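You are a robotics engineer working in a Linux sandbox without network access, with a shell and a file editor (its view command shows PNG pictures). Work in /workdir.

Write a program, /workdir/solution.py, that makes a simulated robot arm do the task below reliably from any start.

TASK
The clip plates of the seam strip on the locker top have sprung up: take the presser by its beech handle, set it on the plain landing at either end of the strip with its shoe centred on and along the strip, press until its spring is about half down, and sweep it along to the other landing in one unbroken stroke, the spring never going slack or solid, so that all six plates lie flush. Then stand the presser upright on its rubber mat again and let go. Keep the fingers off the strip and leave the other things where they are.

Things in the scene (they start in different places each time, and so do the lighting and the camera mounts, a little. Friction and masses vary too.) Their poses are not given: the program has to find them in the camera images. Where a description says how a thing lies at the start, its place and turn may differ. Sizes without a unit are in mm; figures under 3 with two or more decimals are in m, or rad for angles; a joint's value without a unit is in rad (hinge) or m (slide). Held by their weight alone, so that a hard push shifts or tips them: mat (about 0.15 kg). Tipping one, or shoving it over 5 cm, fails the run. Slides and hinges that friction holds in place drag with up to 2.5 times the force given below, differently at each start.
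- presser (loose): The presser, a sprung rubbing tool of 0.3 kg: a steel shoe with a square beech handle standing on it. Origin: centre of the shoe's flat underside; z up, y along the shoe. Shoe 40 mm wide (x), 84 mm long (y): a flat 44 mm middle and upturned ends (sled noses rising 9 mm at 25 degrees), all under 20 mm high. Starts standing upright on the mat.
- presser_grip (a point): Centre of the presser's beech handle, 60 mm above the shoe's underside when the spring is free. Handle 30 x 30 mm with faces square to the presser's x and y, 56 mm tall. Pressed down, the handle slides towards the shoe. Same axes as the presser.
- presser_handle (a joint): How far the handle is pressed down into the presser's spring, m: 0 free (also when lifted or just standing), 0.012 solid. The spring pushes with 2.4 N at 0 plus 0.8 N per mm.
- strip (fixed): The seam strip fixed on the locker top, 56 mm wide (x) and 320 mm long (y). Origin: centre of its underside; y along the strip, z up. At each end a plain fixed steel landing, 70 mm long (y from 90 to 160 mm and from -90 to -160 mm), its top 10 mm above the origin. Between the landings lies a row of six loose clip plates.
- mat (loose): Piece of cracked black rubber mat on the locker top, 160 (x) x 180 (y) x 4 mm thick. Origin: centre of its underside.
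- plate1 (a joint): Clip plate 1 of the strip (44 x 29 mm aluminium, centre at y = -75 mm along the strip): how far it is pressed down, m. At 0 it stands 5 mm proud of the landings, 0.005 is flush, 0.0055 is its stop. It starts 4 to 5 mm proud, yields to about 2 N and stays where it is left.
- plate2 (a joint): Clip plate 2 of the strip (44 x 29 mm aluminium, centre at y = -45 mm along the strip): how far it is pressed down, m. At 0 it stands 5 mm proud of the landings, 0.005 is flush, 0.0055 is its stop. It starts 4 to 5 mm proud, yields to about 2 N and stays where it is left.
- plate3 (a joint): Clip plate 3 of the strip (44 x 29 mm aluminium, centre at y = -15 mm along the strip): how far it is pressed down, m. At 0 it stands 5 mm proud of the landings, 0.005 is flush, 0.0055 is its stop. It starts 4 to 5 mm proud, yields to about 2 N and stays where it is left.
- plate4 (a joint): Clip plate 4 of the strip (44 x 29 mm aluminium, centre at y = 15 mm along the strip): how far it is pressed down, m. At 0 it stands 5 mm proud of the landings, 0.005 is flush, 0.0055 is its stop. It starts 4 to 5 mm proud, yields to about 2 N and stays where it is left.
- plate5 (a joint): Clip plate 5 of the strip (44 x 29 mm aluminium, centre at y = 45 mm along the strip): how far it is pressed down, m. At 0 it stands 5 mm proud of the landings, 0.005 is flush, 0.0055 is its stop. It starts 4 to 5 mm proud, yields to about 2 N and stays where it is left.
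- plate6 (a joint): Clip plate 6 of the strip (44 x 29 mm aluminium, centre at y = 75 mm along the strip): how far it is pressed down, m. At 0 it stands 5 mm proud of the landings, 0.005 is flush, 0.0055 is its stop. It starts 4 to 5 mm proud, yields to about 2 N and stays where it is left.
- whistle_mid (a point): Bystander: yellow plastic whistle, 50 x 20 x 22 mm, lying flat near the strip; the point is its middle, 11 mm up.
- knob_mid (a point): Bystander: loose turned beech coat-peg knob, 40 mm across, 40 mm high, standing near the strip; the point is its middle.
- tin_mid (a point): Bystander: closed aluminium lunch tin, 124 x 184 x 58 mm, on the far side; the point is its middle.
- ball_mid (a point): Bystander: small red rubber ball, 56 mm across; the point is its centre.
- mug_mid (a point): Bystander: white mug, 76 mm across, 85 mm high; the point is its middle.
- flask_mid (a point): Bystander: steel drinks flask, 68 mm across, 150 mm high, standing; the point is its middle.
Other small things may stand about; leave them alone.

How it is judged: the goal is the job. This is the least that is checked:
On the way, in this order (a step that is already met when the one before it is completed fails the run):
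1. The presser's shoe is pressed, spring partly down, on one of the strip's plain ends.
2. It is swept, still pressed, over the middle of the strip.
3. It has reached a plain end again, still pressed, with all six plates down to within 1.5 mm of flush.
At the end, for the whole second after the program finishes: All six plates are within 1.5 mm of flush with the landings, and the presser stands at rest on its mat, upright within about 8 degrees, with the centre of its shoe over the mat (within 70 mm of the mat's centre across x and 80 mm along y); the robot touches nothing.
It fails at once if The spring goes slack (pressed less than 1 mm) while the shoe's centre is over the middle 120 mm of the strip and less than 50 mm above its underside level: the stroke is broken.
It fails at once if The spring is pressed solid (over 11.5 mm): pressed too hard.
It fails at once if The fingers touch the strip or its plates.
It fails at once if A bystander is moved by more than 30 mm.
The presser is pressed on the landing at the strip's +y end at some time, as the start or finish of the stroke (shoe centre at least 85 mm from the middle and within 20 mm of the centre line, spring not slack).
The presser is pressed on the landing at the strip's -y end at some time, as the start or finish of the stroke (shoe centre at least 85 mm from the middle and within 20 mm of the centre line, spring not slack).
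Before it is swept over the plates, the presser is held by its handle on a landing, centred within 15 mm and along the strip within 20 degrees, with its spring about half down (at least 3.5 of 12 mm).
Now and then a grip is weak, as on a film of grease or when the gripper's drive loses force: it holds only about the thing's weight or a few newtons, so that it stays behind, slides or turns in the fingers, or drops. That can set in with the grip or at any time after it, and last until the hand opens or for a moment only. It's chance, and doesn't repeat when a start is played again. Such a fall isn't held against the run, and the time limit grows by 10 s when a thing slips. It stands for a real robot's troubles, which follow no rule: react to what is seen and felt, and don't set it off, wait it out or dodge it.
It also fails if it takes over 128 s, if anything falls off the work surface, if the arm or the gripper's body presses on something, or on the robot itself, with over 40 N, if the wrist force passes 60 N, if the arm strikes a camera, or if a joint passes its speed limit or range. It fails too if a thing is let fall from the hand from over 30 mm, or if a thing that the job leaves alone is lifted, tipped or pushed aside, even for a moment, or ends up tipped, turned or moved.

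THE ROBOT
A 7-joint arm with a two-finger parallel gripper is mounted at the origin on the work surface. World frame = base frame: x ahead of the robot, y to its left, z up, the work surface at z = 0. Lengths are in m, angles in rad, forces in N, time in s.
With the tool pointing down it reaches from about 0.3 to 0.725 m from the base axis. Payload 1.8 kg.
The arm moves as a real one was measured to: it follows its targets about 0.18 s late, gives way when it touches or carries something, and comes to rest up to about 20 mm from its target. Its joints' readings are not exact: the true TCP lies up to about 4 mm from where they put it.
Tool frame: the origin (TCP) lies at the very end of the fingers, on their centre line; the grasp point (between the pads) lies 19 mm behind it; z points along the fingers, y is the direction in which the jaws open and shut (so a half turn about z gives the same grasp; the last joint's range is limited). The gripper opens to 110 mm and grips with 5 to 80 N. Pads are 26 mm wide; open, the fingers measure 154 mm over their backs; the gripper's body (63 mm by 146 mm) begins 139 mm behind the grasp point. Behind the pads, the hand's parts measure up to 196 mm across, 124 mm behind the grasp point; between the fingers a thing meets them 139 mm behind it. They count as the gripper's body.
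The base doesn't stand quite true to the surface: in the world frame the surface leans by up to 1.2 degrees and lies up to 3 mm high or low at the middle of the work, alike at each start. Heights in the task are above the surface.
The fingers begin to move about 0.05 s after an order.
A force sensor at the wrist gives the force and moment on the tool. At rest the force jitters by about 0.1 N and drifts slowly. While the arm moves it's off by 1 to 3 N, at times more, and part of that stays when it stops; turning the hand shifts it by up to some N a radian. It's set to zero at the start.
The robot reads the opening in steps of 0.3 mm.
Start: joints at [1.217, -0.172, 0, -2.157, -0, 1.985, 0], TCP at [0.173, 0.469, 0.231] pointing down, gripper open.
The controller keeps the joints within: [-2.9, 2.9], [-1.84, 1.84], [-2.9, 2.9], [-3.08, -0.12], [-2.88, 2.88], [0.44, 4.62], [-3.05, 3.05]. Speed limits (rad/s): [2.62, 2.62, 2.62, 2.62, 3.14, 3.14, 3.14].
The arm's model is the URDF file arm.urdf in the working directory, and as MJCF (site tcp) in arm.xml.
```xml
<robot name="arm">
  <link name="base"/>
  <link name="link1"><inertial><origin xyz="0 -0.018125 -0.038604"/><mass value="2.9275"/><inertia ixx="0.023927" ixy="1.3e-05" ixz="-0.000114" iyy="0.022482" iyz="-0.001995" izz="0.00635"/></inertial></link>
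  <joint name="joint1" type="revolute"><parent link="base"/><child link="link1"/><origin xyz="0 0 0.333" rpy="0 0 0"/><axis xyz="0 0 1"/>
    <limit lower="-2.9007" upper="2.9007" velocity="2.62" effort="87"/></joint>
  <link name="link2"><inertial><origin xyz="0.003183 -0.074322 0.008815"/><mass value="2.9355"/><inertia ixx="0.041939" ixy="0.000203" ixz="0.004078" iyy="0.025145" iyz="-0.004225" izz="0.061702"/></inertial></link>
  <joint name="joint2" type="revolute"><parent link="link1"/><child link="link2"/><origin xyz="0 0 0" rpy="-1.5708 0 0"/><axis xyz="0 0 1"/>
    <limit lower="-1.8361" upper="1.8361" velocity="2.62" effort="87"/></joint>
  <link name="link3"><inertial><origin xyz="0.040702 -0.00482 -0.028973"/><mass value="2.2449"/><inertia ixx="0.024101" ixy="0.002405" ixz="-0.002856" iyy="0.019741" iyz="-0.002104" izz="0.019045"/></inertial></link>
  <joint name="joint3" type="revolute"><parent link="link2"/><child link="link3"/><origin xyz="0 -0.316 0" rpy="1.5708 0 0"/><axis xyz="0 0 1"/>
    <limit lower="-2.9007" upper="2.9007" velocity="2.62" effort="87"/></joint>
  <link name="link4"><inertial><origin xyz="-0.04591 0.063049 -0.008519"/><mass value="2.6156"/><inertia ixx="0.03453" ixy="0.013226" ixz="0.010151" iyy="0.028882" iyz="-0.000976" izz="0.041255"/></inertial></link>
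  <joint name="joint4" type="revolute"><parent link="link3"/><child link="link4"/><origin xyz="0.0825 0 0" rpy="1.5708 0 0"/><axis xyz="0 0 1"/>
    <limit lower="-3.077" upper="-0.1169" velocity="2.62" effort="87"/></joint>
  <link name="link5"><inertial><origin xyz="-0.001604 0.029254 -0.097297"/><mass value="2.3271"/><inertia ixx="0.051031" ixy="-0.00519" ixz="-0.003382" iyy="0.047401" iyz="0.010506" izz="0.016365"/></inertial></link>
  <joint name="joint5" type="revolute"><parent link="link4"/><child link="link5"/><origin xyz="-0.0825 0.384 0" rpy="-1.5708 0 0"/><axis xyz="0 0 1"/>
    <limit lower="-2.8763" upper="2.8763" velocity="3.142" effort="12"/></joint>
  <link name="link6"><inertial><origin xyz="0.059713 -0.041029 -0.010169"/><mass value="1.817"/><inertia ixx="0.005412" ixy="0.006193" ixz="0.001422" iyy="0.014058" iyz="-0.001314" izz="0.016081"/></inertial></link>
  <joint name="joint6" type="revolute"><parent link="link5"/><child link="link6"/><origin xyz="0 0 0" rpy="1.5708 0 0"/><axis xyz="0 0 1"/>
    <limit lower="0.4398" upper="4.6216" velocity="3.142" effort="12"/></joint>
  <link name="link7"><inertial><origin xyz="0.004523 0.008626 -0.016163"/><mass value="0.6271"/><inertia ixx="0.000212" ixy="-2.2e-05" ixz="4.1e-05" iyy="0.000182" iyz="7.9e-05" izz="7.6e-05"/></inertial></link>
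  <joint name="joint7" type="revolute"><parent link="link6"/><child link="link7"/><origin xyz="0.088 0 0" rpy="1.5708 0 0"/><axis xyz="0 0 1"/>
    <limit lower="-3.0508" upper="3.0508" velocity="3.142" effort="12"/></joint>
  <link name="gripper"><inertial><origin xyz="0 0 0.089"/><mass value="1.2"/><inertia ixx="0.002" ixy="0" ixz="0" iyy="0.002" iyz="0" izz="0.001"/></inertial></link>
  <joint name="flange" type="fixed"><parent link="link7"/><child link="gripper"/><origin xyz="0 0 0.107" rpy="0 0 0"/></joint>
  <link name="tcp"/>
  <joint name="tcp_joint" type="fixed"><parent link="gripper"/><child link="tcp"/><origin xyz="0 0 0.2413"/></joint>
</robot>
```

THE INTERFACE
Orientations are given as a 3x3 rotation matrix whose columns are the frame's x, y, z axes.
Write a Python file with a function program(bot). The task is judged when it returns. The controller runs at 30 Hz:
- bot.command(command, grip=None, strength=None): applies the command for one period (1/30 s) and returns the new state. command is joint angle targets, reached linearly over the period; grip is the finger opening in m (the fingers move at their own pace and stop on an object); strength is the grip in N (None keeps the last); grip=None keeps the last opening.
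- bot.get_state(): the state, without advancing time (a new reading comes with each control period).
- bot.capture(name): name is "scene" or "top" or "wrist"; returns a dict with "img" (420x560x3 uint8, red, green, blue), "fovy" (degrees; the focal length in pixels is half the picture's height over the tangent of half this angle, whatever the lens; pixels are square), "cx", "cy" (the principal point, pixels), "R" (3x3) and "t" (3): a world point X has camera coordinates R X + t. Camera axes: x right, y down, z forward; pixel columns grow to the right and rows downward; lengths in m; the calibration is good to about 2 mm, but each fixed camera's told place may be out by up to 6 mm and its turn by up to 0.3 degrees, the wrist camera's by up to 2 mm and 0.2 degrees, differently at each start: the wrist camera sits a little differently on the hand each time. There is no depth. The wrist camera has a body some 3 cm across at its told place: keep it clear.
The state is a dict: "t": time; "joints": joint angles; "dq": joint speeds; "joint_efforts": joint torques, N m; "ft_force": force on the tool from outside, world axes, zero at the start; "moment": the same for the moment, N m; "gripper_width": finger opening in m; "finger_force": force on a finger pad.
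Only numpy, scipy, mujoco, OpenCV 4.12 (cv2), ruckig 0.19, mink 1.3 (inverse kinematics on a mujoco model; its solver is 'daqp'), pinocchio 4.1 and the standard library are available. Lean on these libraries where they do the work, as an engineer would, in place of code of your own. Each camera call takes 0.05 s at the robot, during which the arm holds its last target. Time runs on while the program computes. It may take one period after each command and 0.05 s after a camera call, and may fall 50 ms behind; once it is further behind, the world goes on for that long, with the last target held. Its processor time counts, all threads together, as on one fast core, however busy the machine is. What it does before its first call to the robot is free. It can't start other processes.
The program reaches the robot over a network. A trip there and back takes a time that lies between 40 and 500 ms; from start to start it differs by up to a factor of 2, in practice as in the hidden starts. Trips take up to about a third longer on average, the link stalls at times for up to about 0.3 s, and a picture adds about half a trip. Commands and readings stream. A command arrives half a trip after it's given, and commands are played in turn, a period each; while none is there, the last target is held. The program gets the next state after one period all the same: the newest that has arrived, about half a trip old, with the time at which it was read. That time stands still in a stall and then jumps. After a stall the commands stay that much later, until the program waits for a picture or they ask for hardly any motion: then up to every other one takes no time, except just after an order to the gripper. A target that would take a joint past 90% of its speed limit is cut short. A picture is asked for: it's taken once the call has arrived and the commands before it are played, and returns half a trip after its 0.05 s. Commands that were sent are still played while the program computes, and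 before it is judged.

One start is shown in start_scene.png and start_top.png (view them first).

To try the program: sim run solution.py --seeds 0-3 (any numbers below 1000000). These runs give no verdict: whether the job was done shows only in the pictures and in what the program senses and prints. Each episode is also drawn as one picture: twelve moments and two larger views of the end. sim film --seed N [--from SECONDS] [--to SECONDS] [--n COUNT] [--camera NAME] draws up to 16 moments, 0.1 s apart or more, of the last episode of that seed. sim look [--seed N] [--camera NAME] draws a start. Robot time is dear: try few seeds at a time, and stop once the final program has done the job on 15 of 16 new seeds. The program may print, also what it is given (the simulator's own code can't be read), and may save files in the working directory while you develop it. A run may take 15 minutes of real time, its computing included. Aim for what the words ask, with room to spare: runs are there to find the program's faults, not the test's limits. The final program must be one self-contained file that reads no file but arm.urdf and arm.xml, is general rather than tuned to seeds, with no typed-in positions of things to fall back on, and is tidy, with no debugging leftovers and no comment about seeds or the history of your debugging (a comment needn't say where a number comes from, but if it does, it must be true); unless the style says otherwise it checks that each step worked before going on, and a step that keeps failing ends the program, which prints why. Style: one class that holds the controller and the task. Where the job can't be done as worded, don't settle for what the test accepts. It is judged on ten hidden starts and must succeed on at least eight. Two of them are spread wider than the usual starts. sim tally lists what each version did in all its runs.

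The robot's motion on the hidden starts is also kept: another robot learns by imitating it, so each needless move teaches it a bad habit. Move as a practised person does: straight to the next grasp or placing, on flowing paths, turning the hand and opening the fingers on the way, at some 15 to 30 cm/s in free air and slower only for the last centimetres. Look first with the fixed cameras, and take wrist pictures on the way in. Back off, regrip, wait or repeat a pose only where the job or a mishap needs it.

View /workdir/start_scene.png

View /workdir/start_top.png

```bash
cd /workdir; ls -la; cat arm.xml; sim --help; sim run --help; sim look --help; sim film --help; nproc
```

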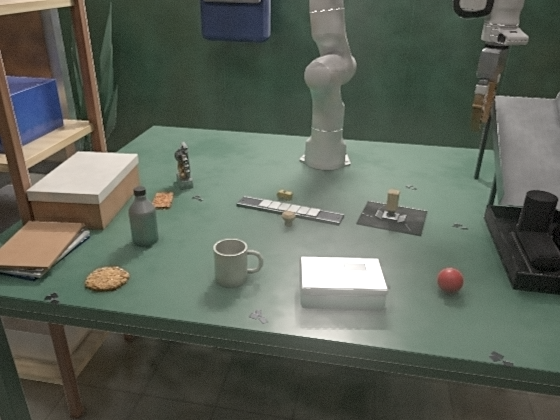

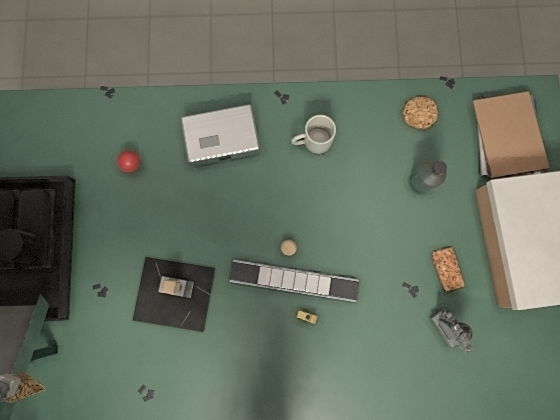

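```text
total 616
drwxr-xr-x  3 agent agent   4096 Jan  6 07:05 .
drwxr-xr-x 23 root  root    4096 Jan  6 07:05 ..
-rw-r--r--  1 agent agent   3548 Jan  1  1970 arm.urdf
-rw-r--r--  1 agent agent   2518 Jan  1  1970 arm.xml
drwxr-xr-x  2 agent agent   4096 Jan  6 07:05 pics
-rw-r--r--  1 agent agent 323541 Jan  1  1970 start_scene.png
-rw-r--r--  1 agent agent 285535 Jan  1  1970 start_top.png
<mujoco model="arm">
  <compiler angle="radian" eulerseq="XYZ"/>
  <worldbody>
    <body name="link1" pos="0 0 0.333" euler="0 0 0">
      <joint name="joint1" axis="0 0 1" range="-2.9007 2.9007" armature="0.14"/>
      <inertial pos="0 -0.018125 -0.038604" mass="2.9275" fullinertia="0.023927 0.022482 0.00635 1.3e-05 -0.000114 -0.001995"/>
      <body name="link2" pos="0 0 0" euler="-1.5708 0 0">
        <joint name="joint2" axis="0 0 1" range="-1.8361 1.8361" armature="0.252"/>
        <inertial pos="0.003183 -0.074322 0.008815" mass="2.9355" fullinertia="0.041939 0.025145 0.061702 0.000203 0.004078 -0.004225"/>
        <body name="link3" pos="0 -0.316 0" euler="1.5708 0 0">
          <joint name="joint3" axis="0 0 1" range="-2.9007 2.9007" armature="0.127"/>
          <inertial pos="0.040702 -0.00482 -0.028973" mass="2.2449" fullinertia="0.024101 0.019741 0.019045 0.002405 -0.002856 -0.002104"/>
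          <body name="link4" pos="0.0825 0 0" euler="1.5708 0 0">
            <joint name="joint4" axis="0 0 1" range="-3.077 -0.1169" armature="0.0602"/>
            <inertial pos="-0.04591 0.063049 -0.008519" mass="2.6156" fullinertia="0.03453 0.028882 0.041255 0.013226 0.010151 -0.000976"/>
            <body name="link5" pos="-0.0825 0.384 0" euler="-1.5708 0 0">
              <joint name="joint5" axis="0 0 1" range="-2.8763 2.8763" armature="0.0346"/>
              <inertial pos="-0.001604 0.029254 -0.097297" mass="2.3271" fullinertia="0.051031 0.047401 0.016365 -0.00519 -0.003382 0.010506"/>
              <body name="link6" pos="0 0 0" euler="1.5708 0 0">
                <joint name="joint6" axis="0 0 1" range="0.4398 4.6216" armature="0.0386"/>
                <inertial pos="0.059713 -0.041029 -0.010169" mass="1.817" fullinertia="0.005412 0.014058 0.016081 0.006193 0.001422 -0.001314"/>
                <body name="link7" pos="0.088 0 0" euler="1.5708 0 0">
                  <joint name="joint7" axis="0 0 1" range="-3.0508 3.0508" armature="0.025"/>
                  <inertial pos="0.004523 0.008626 -0.016163" mass="0.6271" fullinertia="0.000212 0.000182 7.6e-05 -2.2e-05 4.1e-05 7.9e-05"/>
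                  <body name="gripper" pos="0 0 0.107" euler="0 0 0">
                    <inertial pos="0 0 0.089" mass="1.2" diaginertia="0.002 0.002 0.001"/>
                    <site name="tcp" pos="0 0 0.2413"/>
                  </body>
                </body>
              </body>
            </body>
          </body>
        </body>
      </body>
    </body>
  </worldbody>
</mujoco>usage: sim [-h] {run,look,film,tally} ...

positional arguments:
  {run,look,film,tally}

options:
  -h, --help            show this help message and exit
usage: sim run [-h] [--seeds SEEDS] [--film] program

positional arguments:
  program

options:
  -h, --help     show this help message and exit
  --seeds SEEDS
  --film
usage: sim look [-h] [--seed SEED] [--camera CAMERA]

options:
  -h, --help       show this help message and exit
  --seed SEED
  --camera CAMERA
usage: sim film [-h] [--seed SEED] [--from START] [--to STOP] [--n N]
                [--camera CAMERA]

options:
  -h, --help       show this help message and exit
  --seed SEED
  --from START
  --to STOP
  --n N
  --camera CAMERA
4
```

```bash
cd /workdir; for s in 0 1 2 3 4 5 6 7; do sim look --seed $s --camera top; done; sim look --seed 0 --camera wrist; sim look --seed 0; ls pics; python -c "import matplotlib; print('mpl')"
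```

```text
picture: /workdir/pics/look_1.png
picture: /workdir/pics/look_2.png
picture: /workdir/pics/look_3.png
picture: /workdir/pics/look_4.png
picture: /workdir/pics/look_5.png
picture: /workdir/pics/look_6.png
picture: /workdir/pics/look_7.png
picture: /workdir/pics/look_8.png
picture: /workdir/pics/look_9.png
picture: /workdir/pics/look_10.png
look_1.png
look_10.png
look_2.png
look_3.png
look_4.png
look_5.png
look_6.png
look_7.png
look_8.png
look_9.png
Traceback (most recent call last):
  File "<string>", line 1, in <module>
    import matplotlib; print('mpl')
    ^^^^^^^^^^^^^^^^^
ModuleNotFoundError: No module named 'matplotlib'
```

```bash
cd /workdir; python -c "
import cv2,numpy as np
I=[cv2.imread(f'pics/look_{i}.png') for i in range(1,11)]
print([i.shape for i in I])
cv2.imwrite('m.png',np.vstack([np.hstack(I[0:3]),np.hstack(I[3:6]),np.hstack(I[6:9])]))"
```

View /workdir/m.png

```text
[(420, 560, 3), (420, 560, 3), (420, 560, 3), (420, 560, 3), (420, 560, 3), (420, 560, 3), (420, 560, 3), (420, 560, 3), (420, 560, 3), (420, 560, 3)]
```

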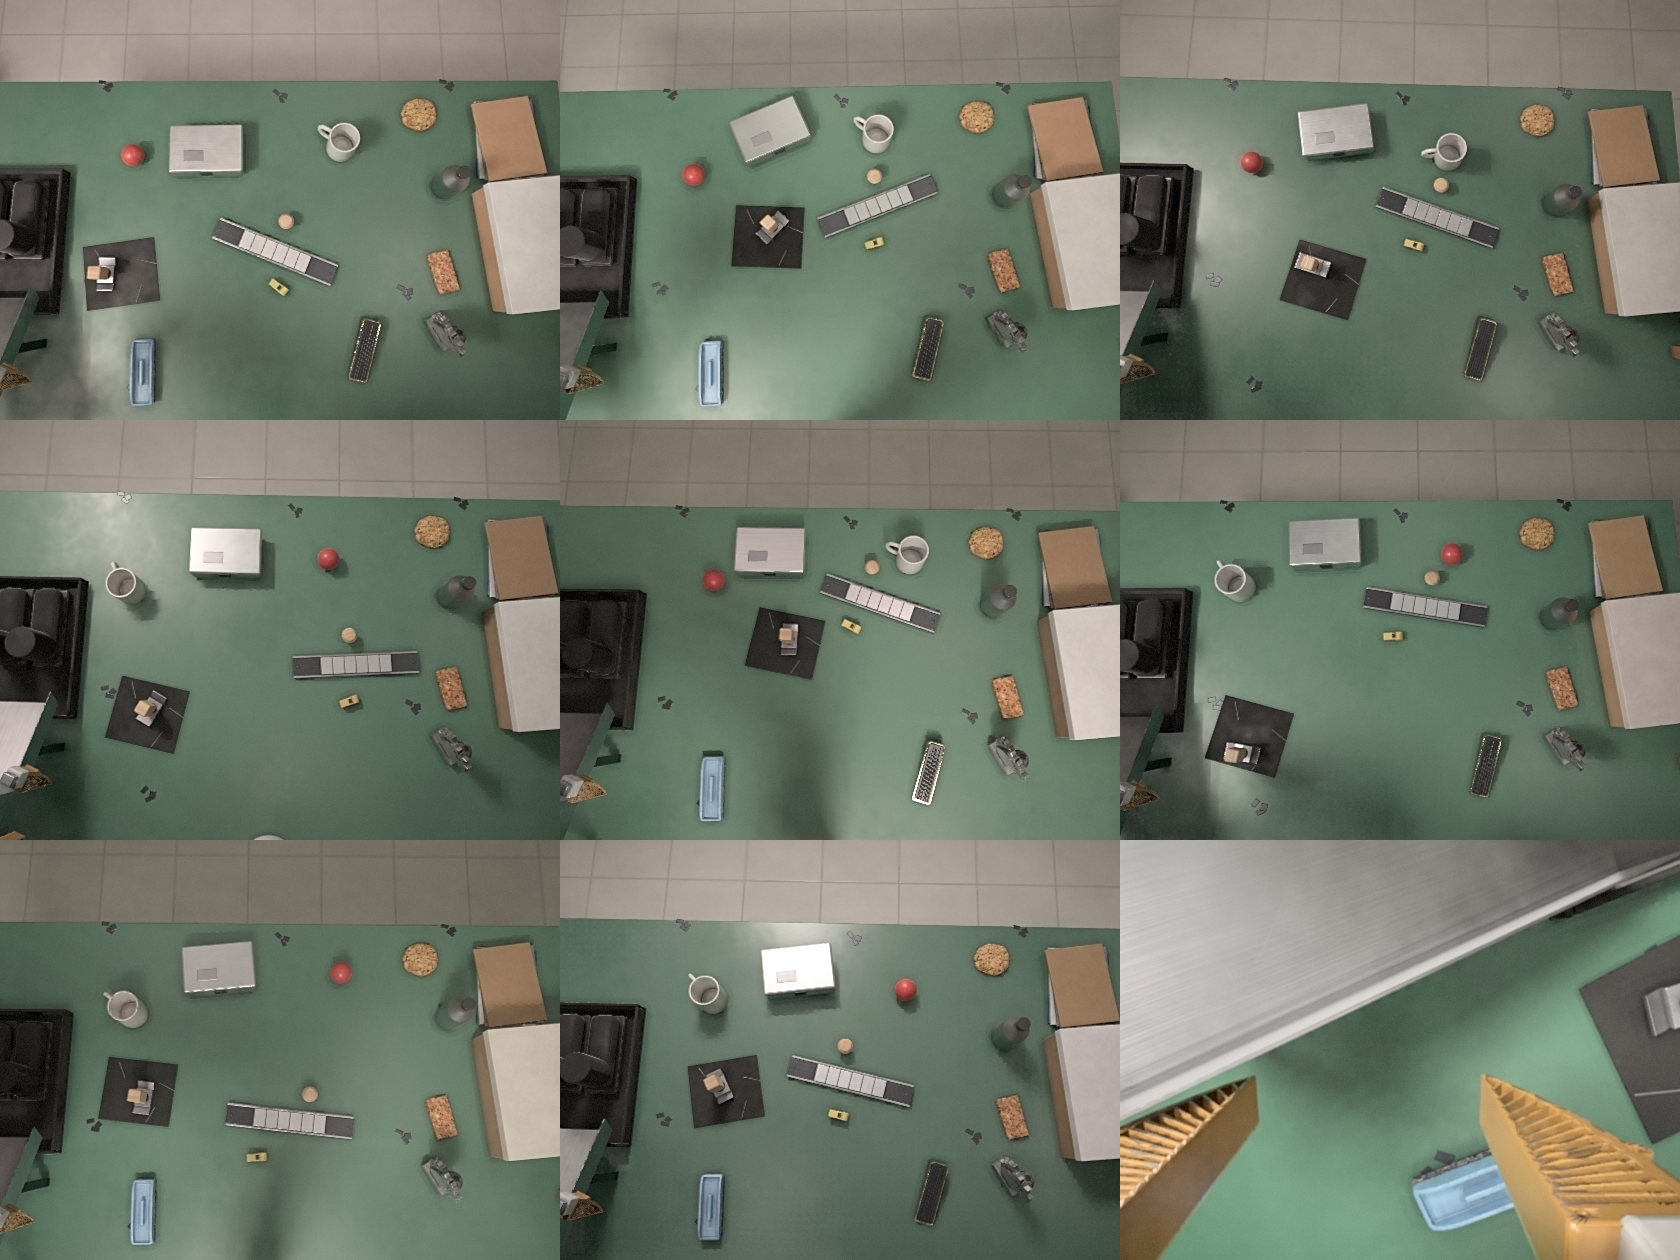

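```bash
cd /workdir; mkdir -p data; cat > cap.py <<'E'
import pickle,time,numpy as np
def program(bot):
    s=bot.get_state(); print(s)
    d={}
    for n in ("top","scene","wrist"):
        d[n]=bot.capture(n); print(n,{k:np.round(v,4).tolist() for k,v in d[n].items() if k!='img'}, bot.get_state()['t'])
    d['s']=bot.get_state()
    import os
    pickle.dump(d,open(f'data/cap_{len(os.listdir("data"))}_{int(time.time()*1000)%100000}.pkl','wb'))
E
sim run cap.py --seeds 0-3; ls data pics; sim tally
```

```text
seed 0: ran (3.27 s)
  peaks (forces smoothed over 0.04 s; joint_speed as a share of its limit): {'wrist_N': 0.03, 'joint_speed': 0.0}
  printed:
    {'t': 0.0, 'joints': array([ 1.21697665e+00, -1.64110282e-01, -1.91564145e-04, -2.15602158e+00,
            1.04325200e-06,  1.98536405e+00,  4.39792408e-05]), 'dq': array([-0.00363649, -0.00129253, -0.00283897, -0.00019734,  0.00145121,
            0.00565336,  0.00056729]), 'joint_efforts': array([-1.74361733e-02, -2.85889446e+01, -1.40972100e-01,  2.56976195e+01,
            7.47918773e-01,  2.78604502e+00, -3.78958511e-02]), 'ft_force': array([0., 0., 0.]), 'moment': array([-0.00246701, -0.00159576, -0.00371078]), 'finger_force': 0.0, 'gripper_width': 0.110538}
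    top {'fovy': 47.8969, 'cx': 284.2646, 'cy': 209.3476, 'R': [[-0.0073, -0.9999, -0.0082], [-0.9832, 0.0087, -0.1826], [0.1826, 0.0067, -0.9832]], 't': [-0.0517, 0.5942, 1.108]} 0.45
    scene {'fovy': 46.5427, 'cx': 277.948, 'cy': 210.2602, 'R': [[-0.1619, 0.9867, 0.0168], [0.4747, 0.0928, -0.8752], [-0.8651, -0.1337, -0.4834]], 't': [0.1315, -0.209, 1.8209]} 1.1167
    wrist {'fovy': 48.0806, 'cx': 280.3041, 'cy': 207.7935, 'R': [[0.9383, -0.3458, 0.0009], [-0.3356, -0.9099, 0.2437], [-0.0834, -0.229, -0.9699]], 't': [-0.0163, 0.4531, 0.5746]} 1.775
seed 1: ran (2.85 s)
  peaks (forces smoothed over 0.04 s; joint_speed as a share of its limit): {'wrist_N': 0.03, 'joint_speed': 0.0}
  printed:
    {'t': 0.0, 'joints': array([ 1.21700482e+00, -1.64084464e-01, -2.30852109e-04, -2.15604962e+00,
            9.00141619e-06,  1.98543857e+00, -1.17042177e-05]), 'dq': array([-3.11790854e-03,  2.44867848e-05,  3.92695331e-03,  2.87057831e-03,
            1.89636357e-03,  2.96151150e-03,  1.58328945e-03]), 'joint_efforts': array([-1.60592430e-02, -2.85786989e+01, -1.36046633e-01,  2.57098158e+01,
            7.57045485e-01,  2.78998007e+00, -3.80562708e-02]), 'ft_force': array([0., 0., 0.]), 'moment': array([ 0.00366183, -0.00837811,  0.00247875]), 'finger_force': 0.0, 'gripper_width': 0.110538}
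    top {'fovy': 47.8969, 'cx': 284.2646, 'cy': 209.3476, 'R': [[-0.0198, -0.9997, -0.0145], [-0.9814, 0.0222, -0.1906], [0.1908, 0.0105, -0.9816]], 't': [-0.0291, 0.5906, 1.1272]} 0.3417
    scene {'fovy': 46.5427, 'cx': 277.948, 'cy': 210.2602, 'R': [[-0.137, 0.9904, 0.0181], [0.4599, 0.0798, -0.8844], [-0.8773, -0.1129, -0.4664]], 't': [0.1099, -0.2095, 1.8091]} 0.875
    wrist {'fovy': 48.0806, 'cx': 280.3041, 'cy': 207.7935, 'R': [[0.9383, -0.3458, 0.0009], [-0.3356, -0.9099, 0.2437], [-0.0834, -0.229, -0.9699]], 't': [-0.0163, 0.4531, 0.5746]} 1.4
seed 2: ran (3.06 s)
  peaks (forces smoothed over 0.04 s; joint_speed as a share of its limit): {'wrist_N': 0.03, 'joint_speed': 0.0}
  printed:
    {'t': 0.0, 'joints': array([ 1.21704274e+00, -1.64083499e-01, -2.12733200e-04, -2.15602421e+00,
           -2.16487373e-05,  1.98546117e+00,  7.07054666e-06]), 'dq': array([ 0.00212049,  0.00143942,  0.00222326, -0.00278271,  0.00145858,
            0.00115202,  0.00048707]), 'joint_efforts': array([-1.76210091e-02, -2.85881033e+01, -1.51359596e-01,  2.56975077e+01,
            7.50725683e-01,  2.78674038e+00, -4.89781623e-02]), 'ft_force': array([0., 0., 0.]), 'moment': array([ 0.00092222,  0.00481128, -0.00262041]), 'finger_force': 0.0, 'gripper_width': 0.110538}
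    top {'fovy': 47.8969, 'cx': 284.2646, 'cy': 209.3476, 'R': [[0.0143, -0.9997, 0.0178], [-0.9824, -0.0174, -0.1861], [0.1863, -0.0149, -0.9824]], 't': [-0.0643, 0.5958, 1.132]} 0.4083
    scene {'fovy': 46.5427, 'cx': 277.948, 'cy': 210.2602, 'R': [[-0.1644, 0.9863, -0.0113], [0.4729, 0.0688, -0.8784], [-0.8657, -0.1497, -0.4777]], 't': [0.1521, -0.2225, 1.8309]} 1.0
    wrist {'fovy': 48.0806, 'cx': 280.3041, 'cy': 207.7935, 'R': [[0.9383, -0.3458, 0.0009], [-0.3356, -0.9099, 0.2437], [-0.0834, -0.229, -0.9699]], 't': [-0.0163, 0.4531, 0.5746]} 1.5833
seed 3: ran (2.93 s)
  peaks (forces smoothed over 0.04 s; joint_speed as a share of its limit): {'wrist_N': 0.03, 'joint_speed': 0.0}
  printed:
    {'t': 0.0, 'joints': array([ 1.21701542e+00, -1.64088568e-01, -2.40870944e-04, -2.15602741e+00,
            4.69175599e-05,  1.98542373e+00,  1.59538910e-05]), 'dq': array([ 2.69366469e-04,  2.13933051e-03, -6.01821375e-04, -1.95701666e-03,
           -2.59536570e-04, -1.88811040e-03,  2.46011568e-05]), 'joint_efforts': array([-7.21898421e-03, -2.85837280e+01, -1.46010445e-01,  2.56881509e+01,
            7.50459315e-01,  2.79268722e+00, -3.59179558e-02]), 'ft_force': array([0., 0., 0.]), 'moment': array([-0.00243711, -0.00338802, -0.00518088]), 'finger_force': 0.0, 'gripper_width': 0.110538}
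    top {'fovy': 47.8969, 'cx': 284.2646, 'cy': 209.3476, 'R': [[0.0232, -0.9996, -0.0165], [-0.9874, -0.0203, -0.1568], [0.1564, 0.0199, -0.9875]], 't': [-0.0426, 0.5744, 1.1499]} 0.3667
    scene {'fovy': 46.5427, 'cx': 277.948, 'cy': 210.2602, 'R': [[-0.1587, 0.9873, 0.0024], [0.4737, 0.0782, -0.8772], [-0.8663, -0.1381, -0.4801]], 't': [0.148, -0.2234, 1.8297]} 0.9
    wrist {'fovy': 48.0806, 'cx': 280.3041, 'cy': 207.7935, 'R': [[0.9383, -0.3458, 0.0009], [-0.3356, -0.9099, 0.2437], [-0.0834, -0.229, -0.9699]], 't': [-0.0163, 0.4531, 0.5746]} 1.4667
4 run
data:
cap_0_93059.pkl
cap_1_93171.pkl
cap_2_93274.pkl
cap_3_93531.pkl

pics:
look_1.png
look_10.png
look_2.png
look_3.png
look_4.png
look_5.png
look_6.png
look_7.png
look_8.png
look_9.png
version 1, cap.py: 4 runs, on seeds 0-3; peak wrist force 0 N, highest fall 0 mm, largest shift of a thing to be left alone 0 mm
The program as it stands hasn't run.
```

```bash
cd /workdir; cat > t1.py <<'E'
import pickle,glob,cv2,numpy as np,mujoco
m=mujoco.MjModel.from_xml_path('arm.xml');dd=mujoco.MjData(m)
rows=[]
for f in sorted(glob.glob('data/cap*')):
    d=pickle.load(open(f,'rb'))
    dd.qpos[:]=d['s']['joints'];mujoco.mj_kinematics(m,dd)
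    p=dd.site_xpos[0];R=dd.site_xmat[0].reshape(3,3)
    w=d['wrist'];C=-w['R'].T@w['t']
    print(p,R.round(3),R.T@(C-p),(R.T@w['R'].T).round(4))
    for n in('top','scene'):print(n,-d[n]['R'].T@d[n]['t'])
    rows.append(np.hstack([cv2.resize(d['top']['img'][150:340,70:430],None,fx=2.5,fy=2.5,interpolation=cv2.INTER_CUBIC),cv2.resize(d['scene']['img'][130:320,170:530],None,fx=2.5,fy=2.5,interpolation=cv2.INTER_CUBIC)]))
cv2.imwrite('m.png',np.vstack(rows)[:,:,::-1])
E
python t1.py
```

View /workdir/m.png

```text
[0.17322167 0.46869759 0.22768949] [[ 0.347  0.938 -0.002]
 [ 0.938 -0.347 -0.006]
 [-0.006 -0.    -1.   ]] [ 0.07837291  0.01533939 -0.21973867] [[ 9.000e-04 -9.714e-01 -2.374e-01]
 [ 1.000e+00  6.000e-04  1.200e-03]
 [-1.000e-03 -2.374e-01  9.714e-01]]
top [ 0.3638954  -0.05395968  1.21856716]
scene [1.69863258 0.11207661 0.6565043 ]
[0.17319629 0.4687108  0.22768386] [[ 0.347  0.938 -0.002]
 [ 0.938 -0.347 -0.006]
 [-0.006 -0.    -1.   ]] [ 0.07836394  0.01535933 -0.21974615] [[ 9.000e-04 -9.714e-01 -2.374e-01]
 [ 1.000e+00  6.000e-04  1.200e-03]
 [-1.000e-03 -2.374e-01  9.714e-01]]
top [ 0.38834192 -0.05386445  1.22483748]
scene [1.71431988 0.12395416 0.68207355]
[0.17320685 0.46868568 0.22769043] [[ 0.347  0.938 -0.002]
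 [ 0.938 -0.347 -0.006]
 [-0.007 -0.    -1.   ]] [ 0.07837618  0.01533762 -0.21974375] [[ 9.000e-04 -9.714e-01 -2.374e-01]
 [ 1.000e+00  6.000e-04  1.200e-03]
 [-1.000e-03 -2.374e-01  9.714e-01]]
top [ 0.3753139  -0.03705788  1.22406721]
scene [1.71509846 0.13940675 0.68095316]
[0.17321321 0.46869409 0.22767791] [[ 0.347  0.938 -0.002]
 [ 0.938 -0.347 -0.006]
 [-0.007 -0.    -1.   ]] [ 0.07837165  0.01534221 -0.21975196] [[ 9.000e-04 -9.714e-01 -2.374e-01]
 [ 1.000e+00  7.000e-04  1.200e-03]
 [-1.000e-03 -2.374e-01  9.714e-01]]
top [ 0.38144398 -0.06432339  1.19743949]
scene [1.69576153 0.13310944 0.69508327]
```

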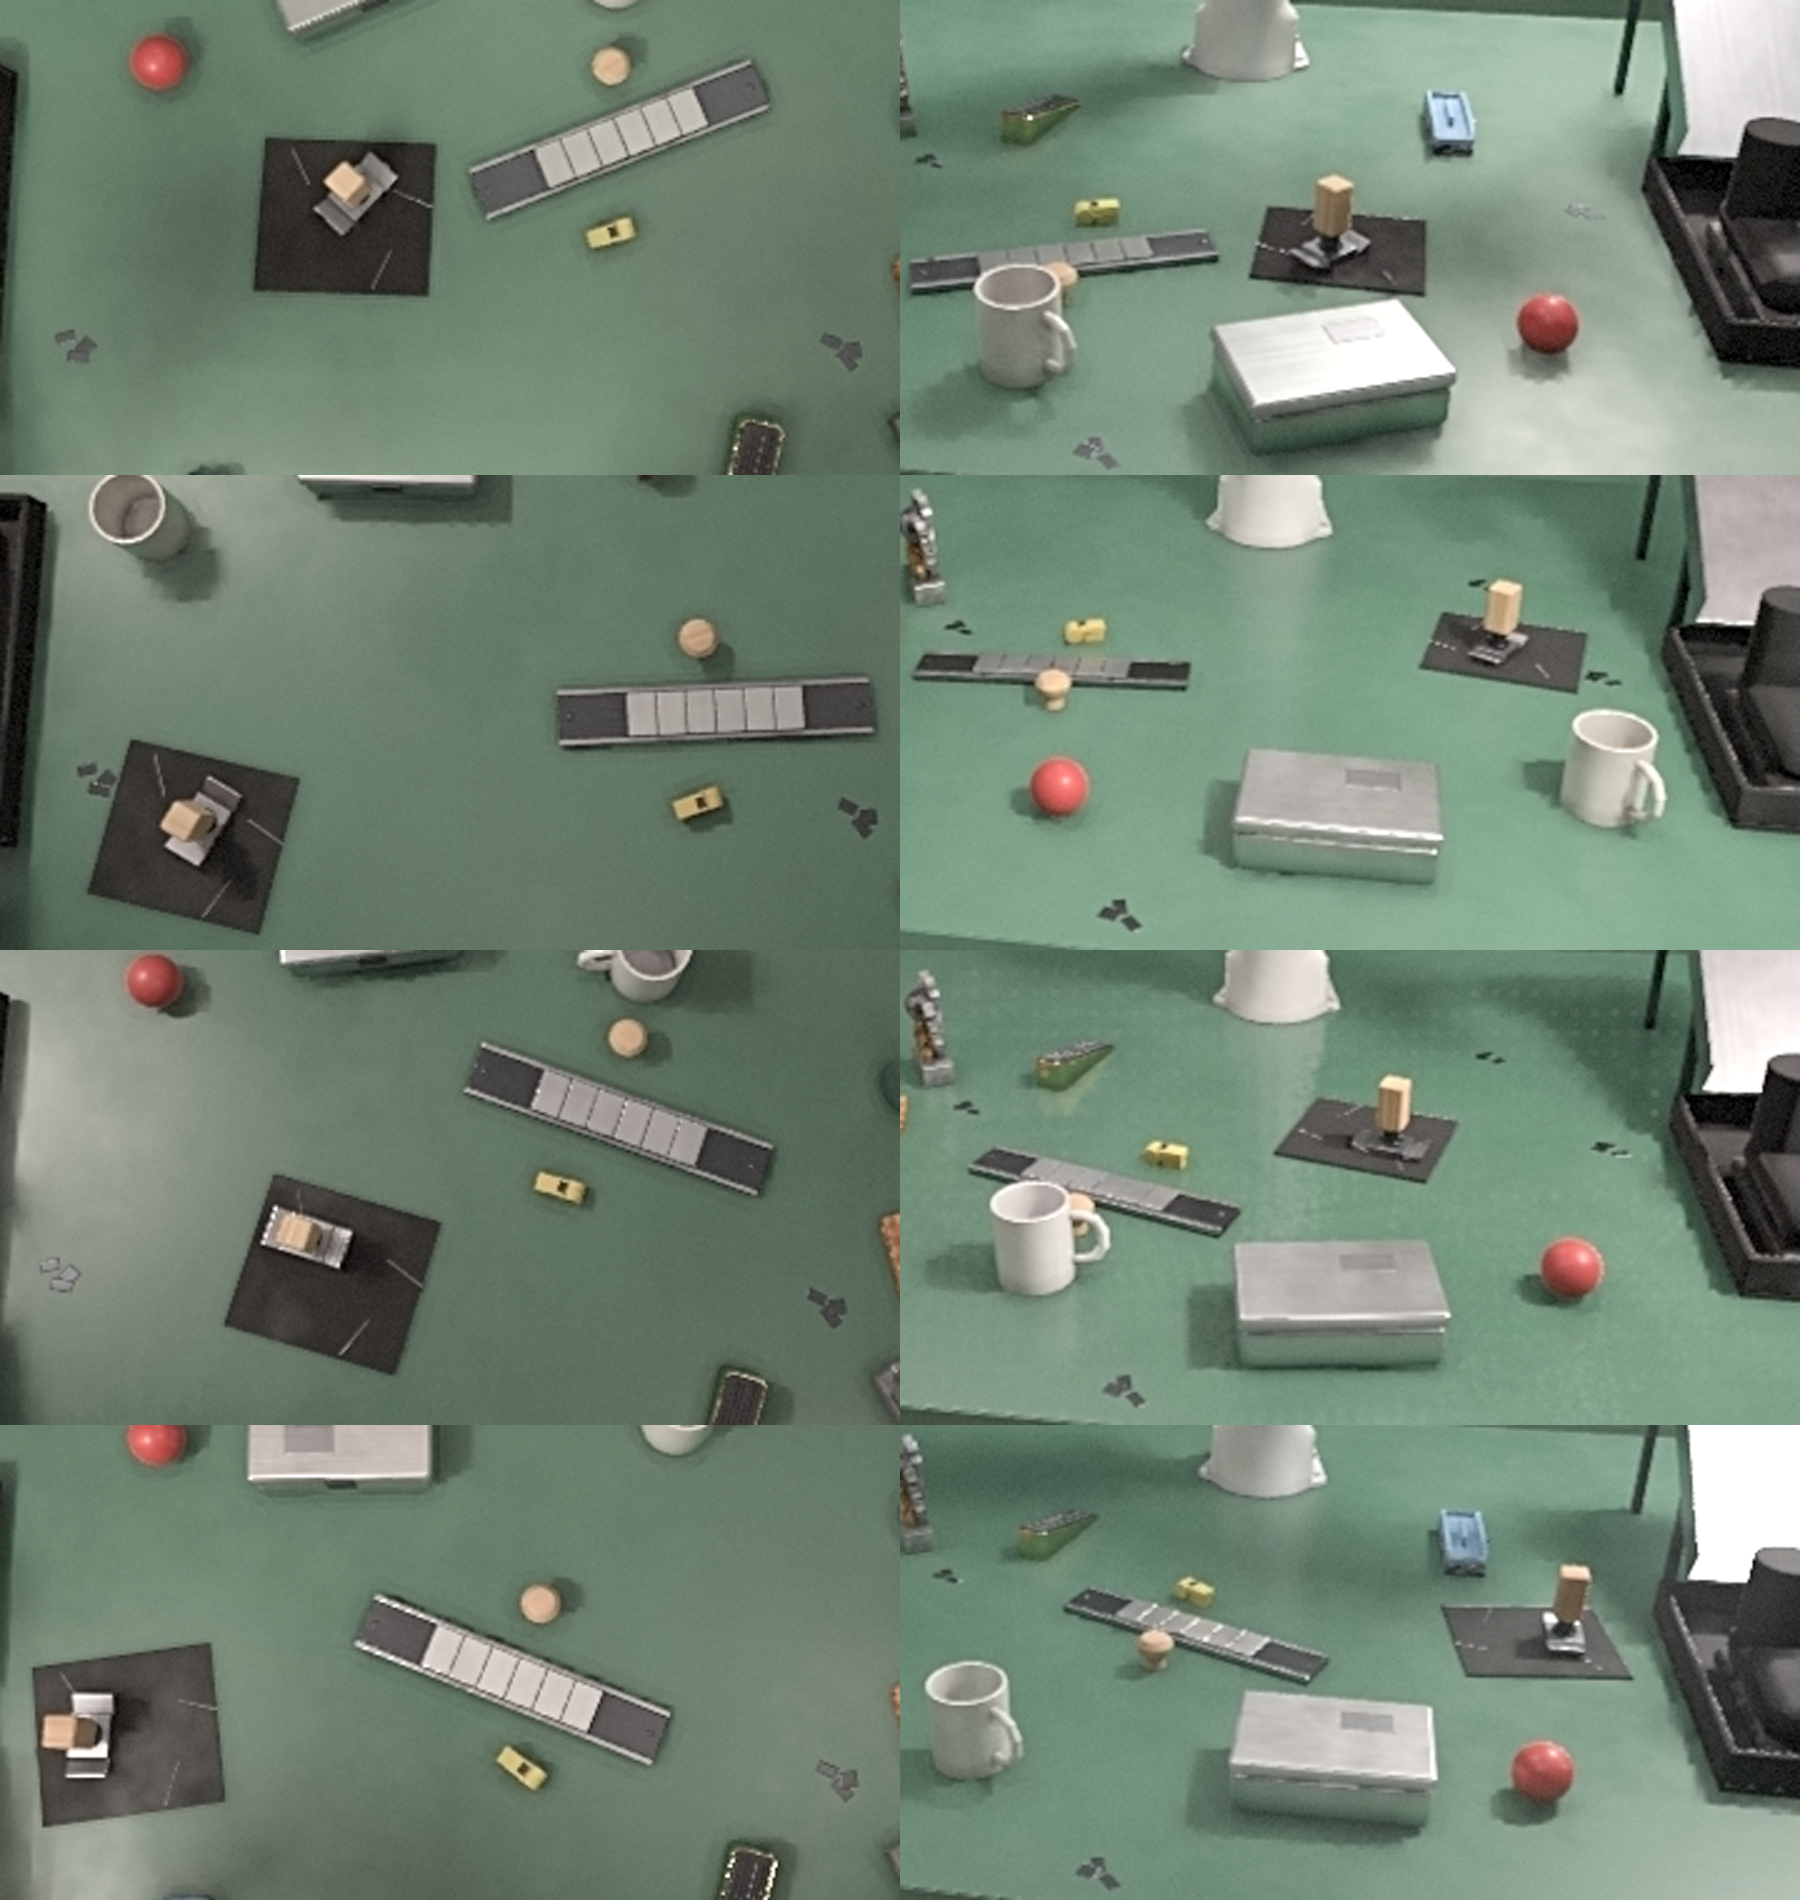

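```bash
cd /workdir; cat > v0.py <<'E'
import cv2,numpy as np
def proj(c,X):
    P=np.asarray(X)@c['R'].T+c['t'];f=210/np.tan(np.radians(c['fovy'])/2)
    return P[...,:2]/P[...,2:]*f+[c['cx'],c['cy']]
CELL=.004
xs=np.arange(.1,.85,CELL);ys=np.arange(-.55,.6,CELL)
def ortho(c,z):
    X,Y=np.meshgrid(xs,ys,indexing='ij')
    uv=proj(c,np.dstack([X,Y,np.full_like(X,z)])).astype(np.float32)
    return cv2.remap(cv2.GaussianBlur(c['img'],(0,0),.7),uv,None,cv2.INTER_LINEAR,borderMode=cv2.BORDER_REPLICATE).astype(np.float32)
def box(yaw,hx,hy,n):
    g=np.arange(-n,n+1)*CELL;X,Y=np.meshgrid(g,g,indexing='ij')
    u=X*np.cos(yaw)+Y*np.sin(yaw);v=-X*np.sin(yaw)+Y*np.cos(yaw)
    return (np.clip((hx-abs(u))/CELL+.5,0,1)*np.clip((hy-abs(v))/CELL+.5,0,1)).astype(np.float32)
def contrast(a,b): return a/a.sum()-b/b.sum()
def find(c):
    o=ortho(c,.008);g=np.log(o.mean(2)+10)
    green=np.clip((o[...,1]-o[...,0])/(o[...,1]+o[...,0]+10)/.08,0,1)
    best={}
    for yaw in np.radians(np.arange(-90,90,4)):
        a=box(yaw,.028,.16,46);p=box(yaw,.022,.09,46)
        s=cv2.filter2D(green,-1,contrast(box(yaw,.04,.172,46)-a,a))+.5*np.clip(cv2.filter2D(g,-1,contrast(p,box(yaw,.022,.16,46)-p)),0,.6)
        a=box(yaw,.08,.09,36);k=contrast(box(yaw,.092,.102,36)-a,a-box(yaw,.06,.07,36))
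        m=cv2.filter2D(green-0+np.clip(g,0,np.median(g)),-1,k)
        for n,v in(('strip',s),('mat',m)):
            i,j=np.unravel_index(v.argmax(),v.shape)
            if v[i,j]>best.get(n,[0])[0]:best[n]=(v[i,j],xs[i],ys[j],yaw)
    return best
def beech(img):
    f=img.astype(np.float32);r,g,b=f[...,0],f[...,1],f[...,2]
    return ((r-b)/(r+b+10)>.1)&(r>g*1.05)&(g>b*1.08)&(r>70)
def handle(c,mat):
    n,l,st,ce=cv2.connectedComponentsWithStats(beech(c['img']).astype(np.uint8))
    f=210/np.tan(np.radians(c['fovy'])/2);C=-c['R'].T@c['t'];out=[]
    for i in range(1,n):
        if st[i,4]<60:continue
        d=c['R'].T@[(ce[i,0]-c['cx'])/f,(ce[i,1]-c['cy'])/f,1];X=C+d*(.068-C[2])/d[2]
        out.append((np.hypot(*(X[:2]-mat)),X[:2],st[i,4]))
    return min(out,key=lambda a:a[0])
if __name__=='__main__':
    import pickle,glob,time
    for f in sorted(glob.glob('data/cap*')):
        c=pickle.load(open(f,'rb'))['top'];t=time.process_time();b=find(c);print(time.process_time()-t,{k:np.round(v,3) for k,v in b.items()},handle(c,b['mat'][1:3]))
E
python v0.py
cat > ex1.py <<'E'
import sys,pickle,time,numpy as np,mujoco,mink
sys.path.insert(0,'/workdir')
import v0
m=mujoco.MjModel.from_xml_path('arm.xml');cf=mink.Configuration(m)
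task=mink.FrameTask('tcp','site',1.,1.);post=mink.PostureTask(m,[0,0,.01,0,0,0,0])
post.set_target(np.zeros(7))
def down(a): return np.array([[np.cos(a),np.sin(a),0],[np.sin(a),-np.cos(a),0],[0,0,-1]])
def ik(p,a):
    task.set_target(mink.SE3.from_rotation_and_translation(mink.SO3.from_matrix(down(a)),np.array(p)))
    for _ in range(3): cf.integrate_inplace(mink.solve_ik(cf,[task,post],1.,'daqp',1e-6),1.)
    return cf.q.copy()
def program(bot):
    L=[];P=[];s=bot.get_state();cf.update(s['joints'])
    def cap(n):
        c=bot.capture(n);c['name']=n;c['s']=bot.get_state();c['i']=len(L);P.append(c);return c
    c=cap('top');b=v0.find(c);h=v0.handle(c,b['mat'][1:3])[1];st=b['strip']
    cur=np.array([.1732,.4687,.2277,1.217])
    def go(x,T,hold=20):
        nonlocal cur
        x=np.array(x);n=int(T*30)
        for i in range(1,n+hold+1):
            u=min(i/n,1);u=u**3*(10-15*u+6*u*u);y=cur+(x-cur)*u
            q=ik(y[:3],y[3]);L.append((q,bot.command(q)))
        cur=x
    go([*h,.2,0.3],1.8);cap('wrist')
    go([*h,.125,0.3],1.);cap('wrist')
    d=np.array([-np.sin(st[3]),np.cos(st[3])]);o=np.array(st[1:3])
    go([*(o+.05*d),.18,st[3]],2.);cap('wrist')
    go([*(o+.12*d),.07,st[3]],1.5);cap('wrist')
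    go([*(o-.12*d),.07,st[3]],4.);cap('wrist')
    go([*(o-.12*d),.04,st[3]],2.);cap('wrist');cap('scene')
    pickle.dump((L,P,b,h),open(f'data/ex1_{int(time.time()*1000)%1000000}.pkl','wb'))
E
sim run ex1.py --seeds 0-1
```

```text
0.438072723 {'strip': array([ 1.054,  0.612, -0.13 ,  0.384]), 'mat': array([ 1.405,  0.532,  0.158, -0.035])} (np.float64(0.028266836511624222), array([0.55739806, 0.14559223]), np.int32(231))
0.41721341 {'strip': array([ 1.063,  0.496, -0.214,  0.035]), 'mat': array([ 1.232,  0.356,  0.314, -0.175])} (np.float64(0.01825958437320366), array([0.37139484, 0.30418108]), np.int32(281))
0.3800231540000001 {'strip': array([ 1.096,  0.588, -0.142, -0.314]), 'mat': array([ 1.088,  0.424,  0.15 , -0.244])} (np.float64(0.04260637728544027), array([0.4580193 , 0.17565133]), np.int32(219))
0.3671979769999998 {'strip': array([ 1.068,  0.496, -0.03 , -0.384]), 'mat': array([ 0.788,  0.632,  0.582, -1.571])} (np.float64(0.2666951063153415), array([0.44400486, 0.39283313]), np.int32(322))
seed 0: ran (23.37 s, 0.38 s of it while the program computed)
  peaks (forces smoothed over 0.04 s; joint_speed as a share of its limit): {'wrist_N': 1.23, 'joint_speed': 0.26}
seed 1: ran (22.3 s, 0.38 s of it while the program computed)
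  peaks (forces smoothed over 0.04 s; joint_speed as a share of its limit): {'wrist_N': 1.77, 'joint_speed': 0.42}
seed 0 drawn, picture: /workdir/pics/film_6_0.png
seed 1 drawn, picture: /workdir/pics/film_6_1.png
2 run
```

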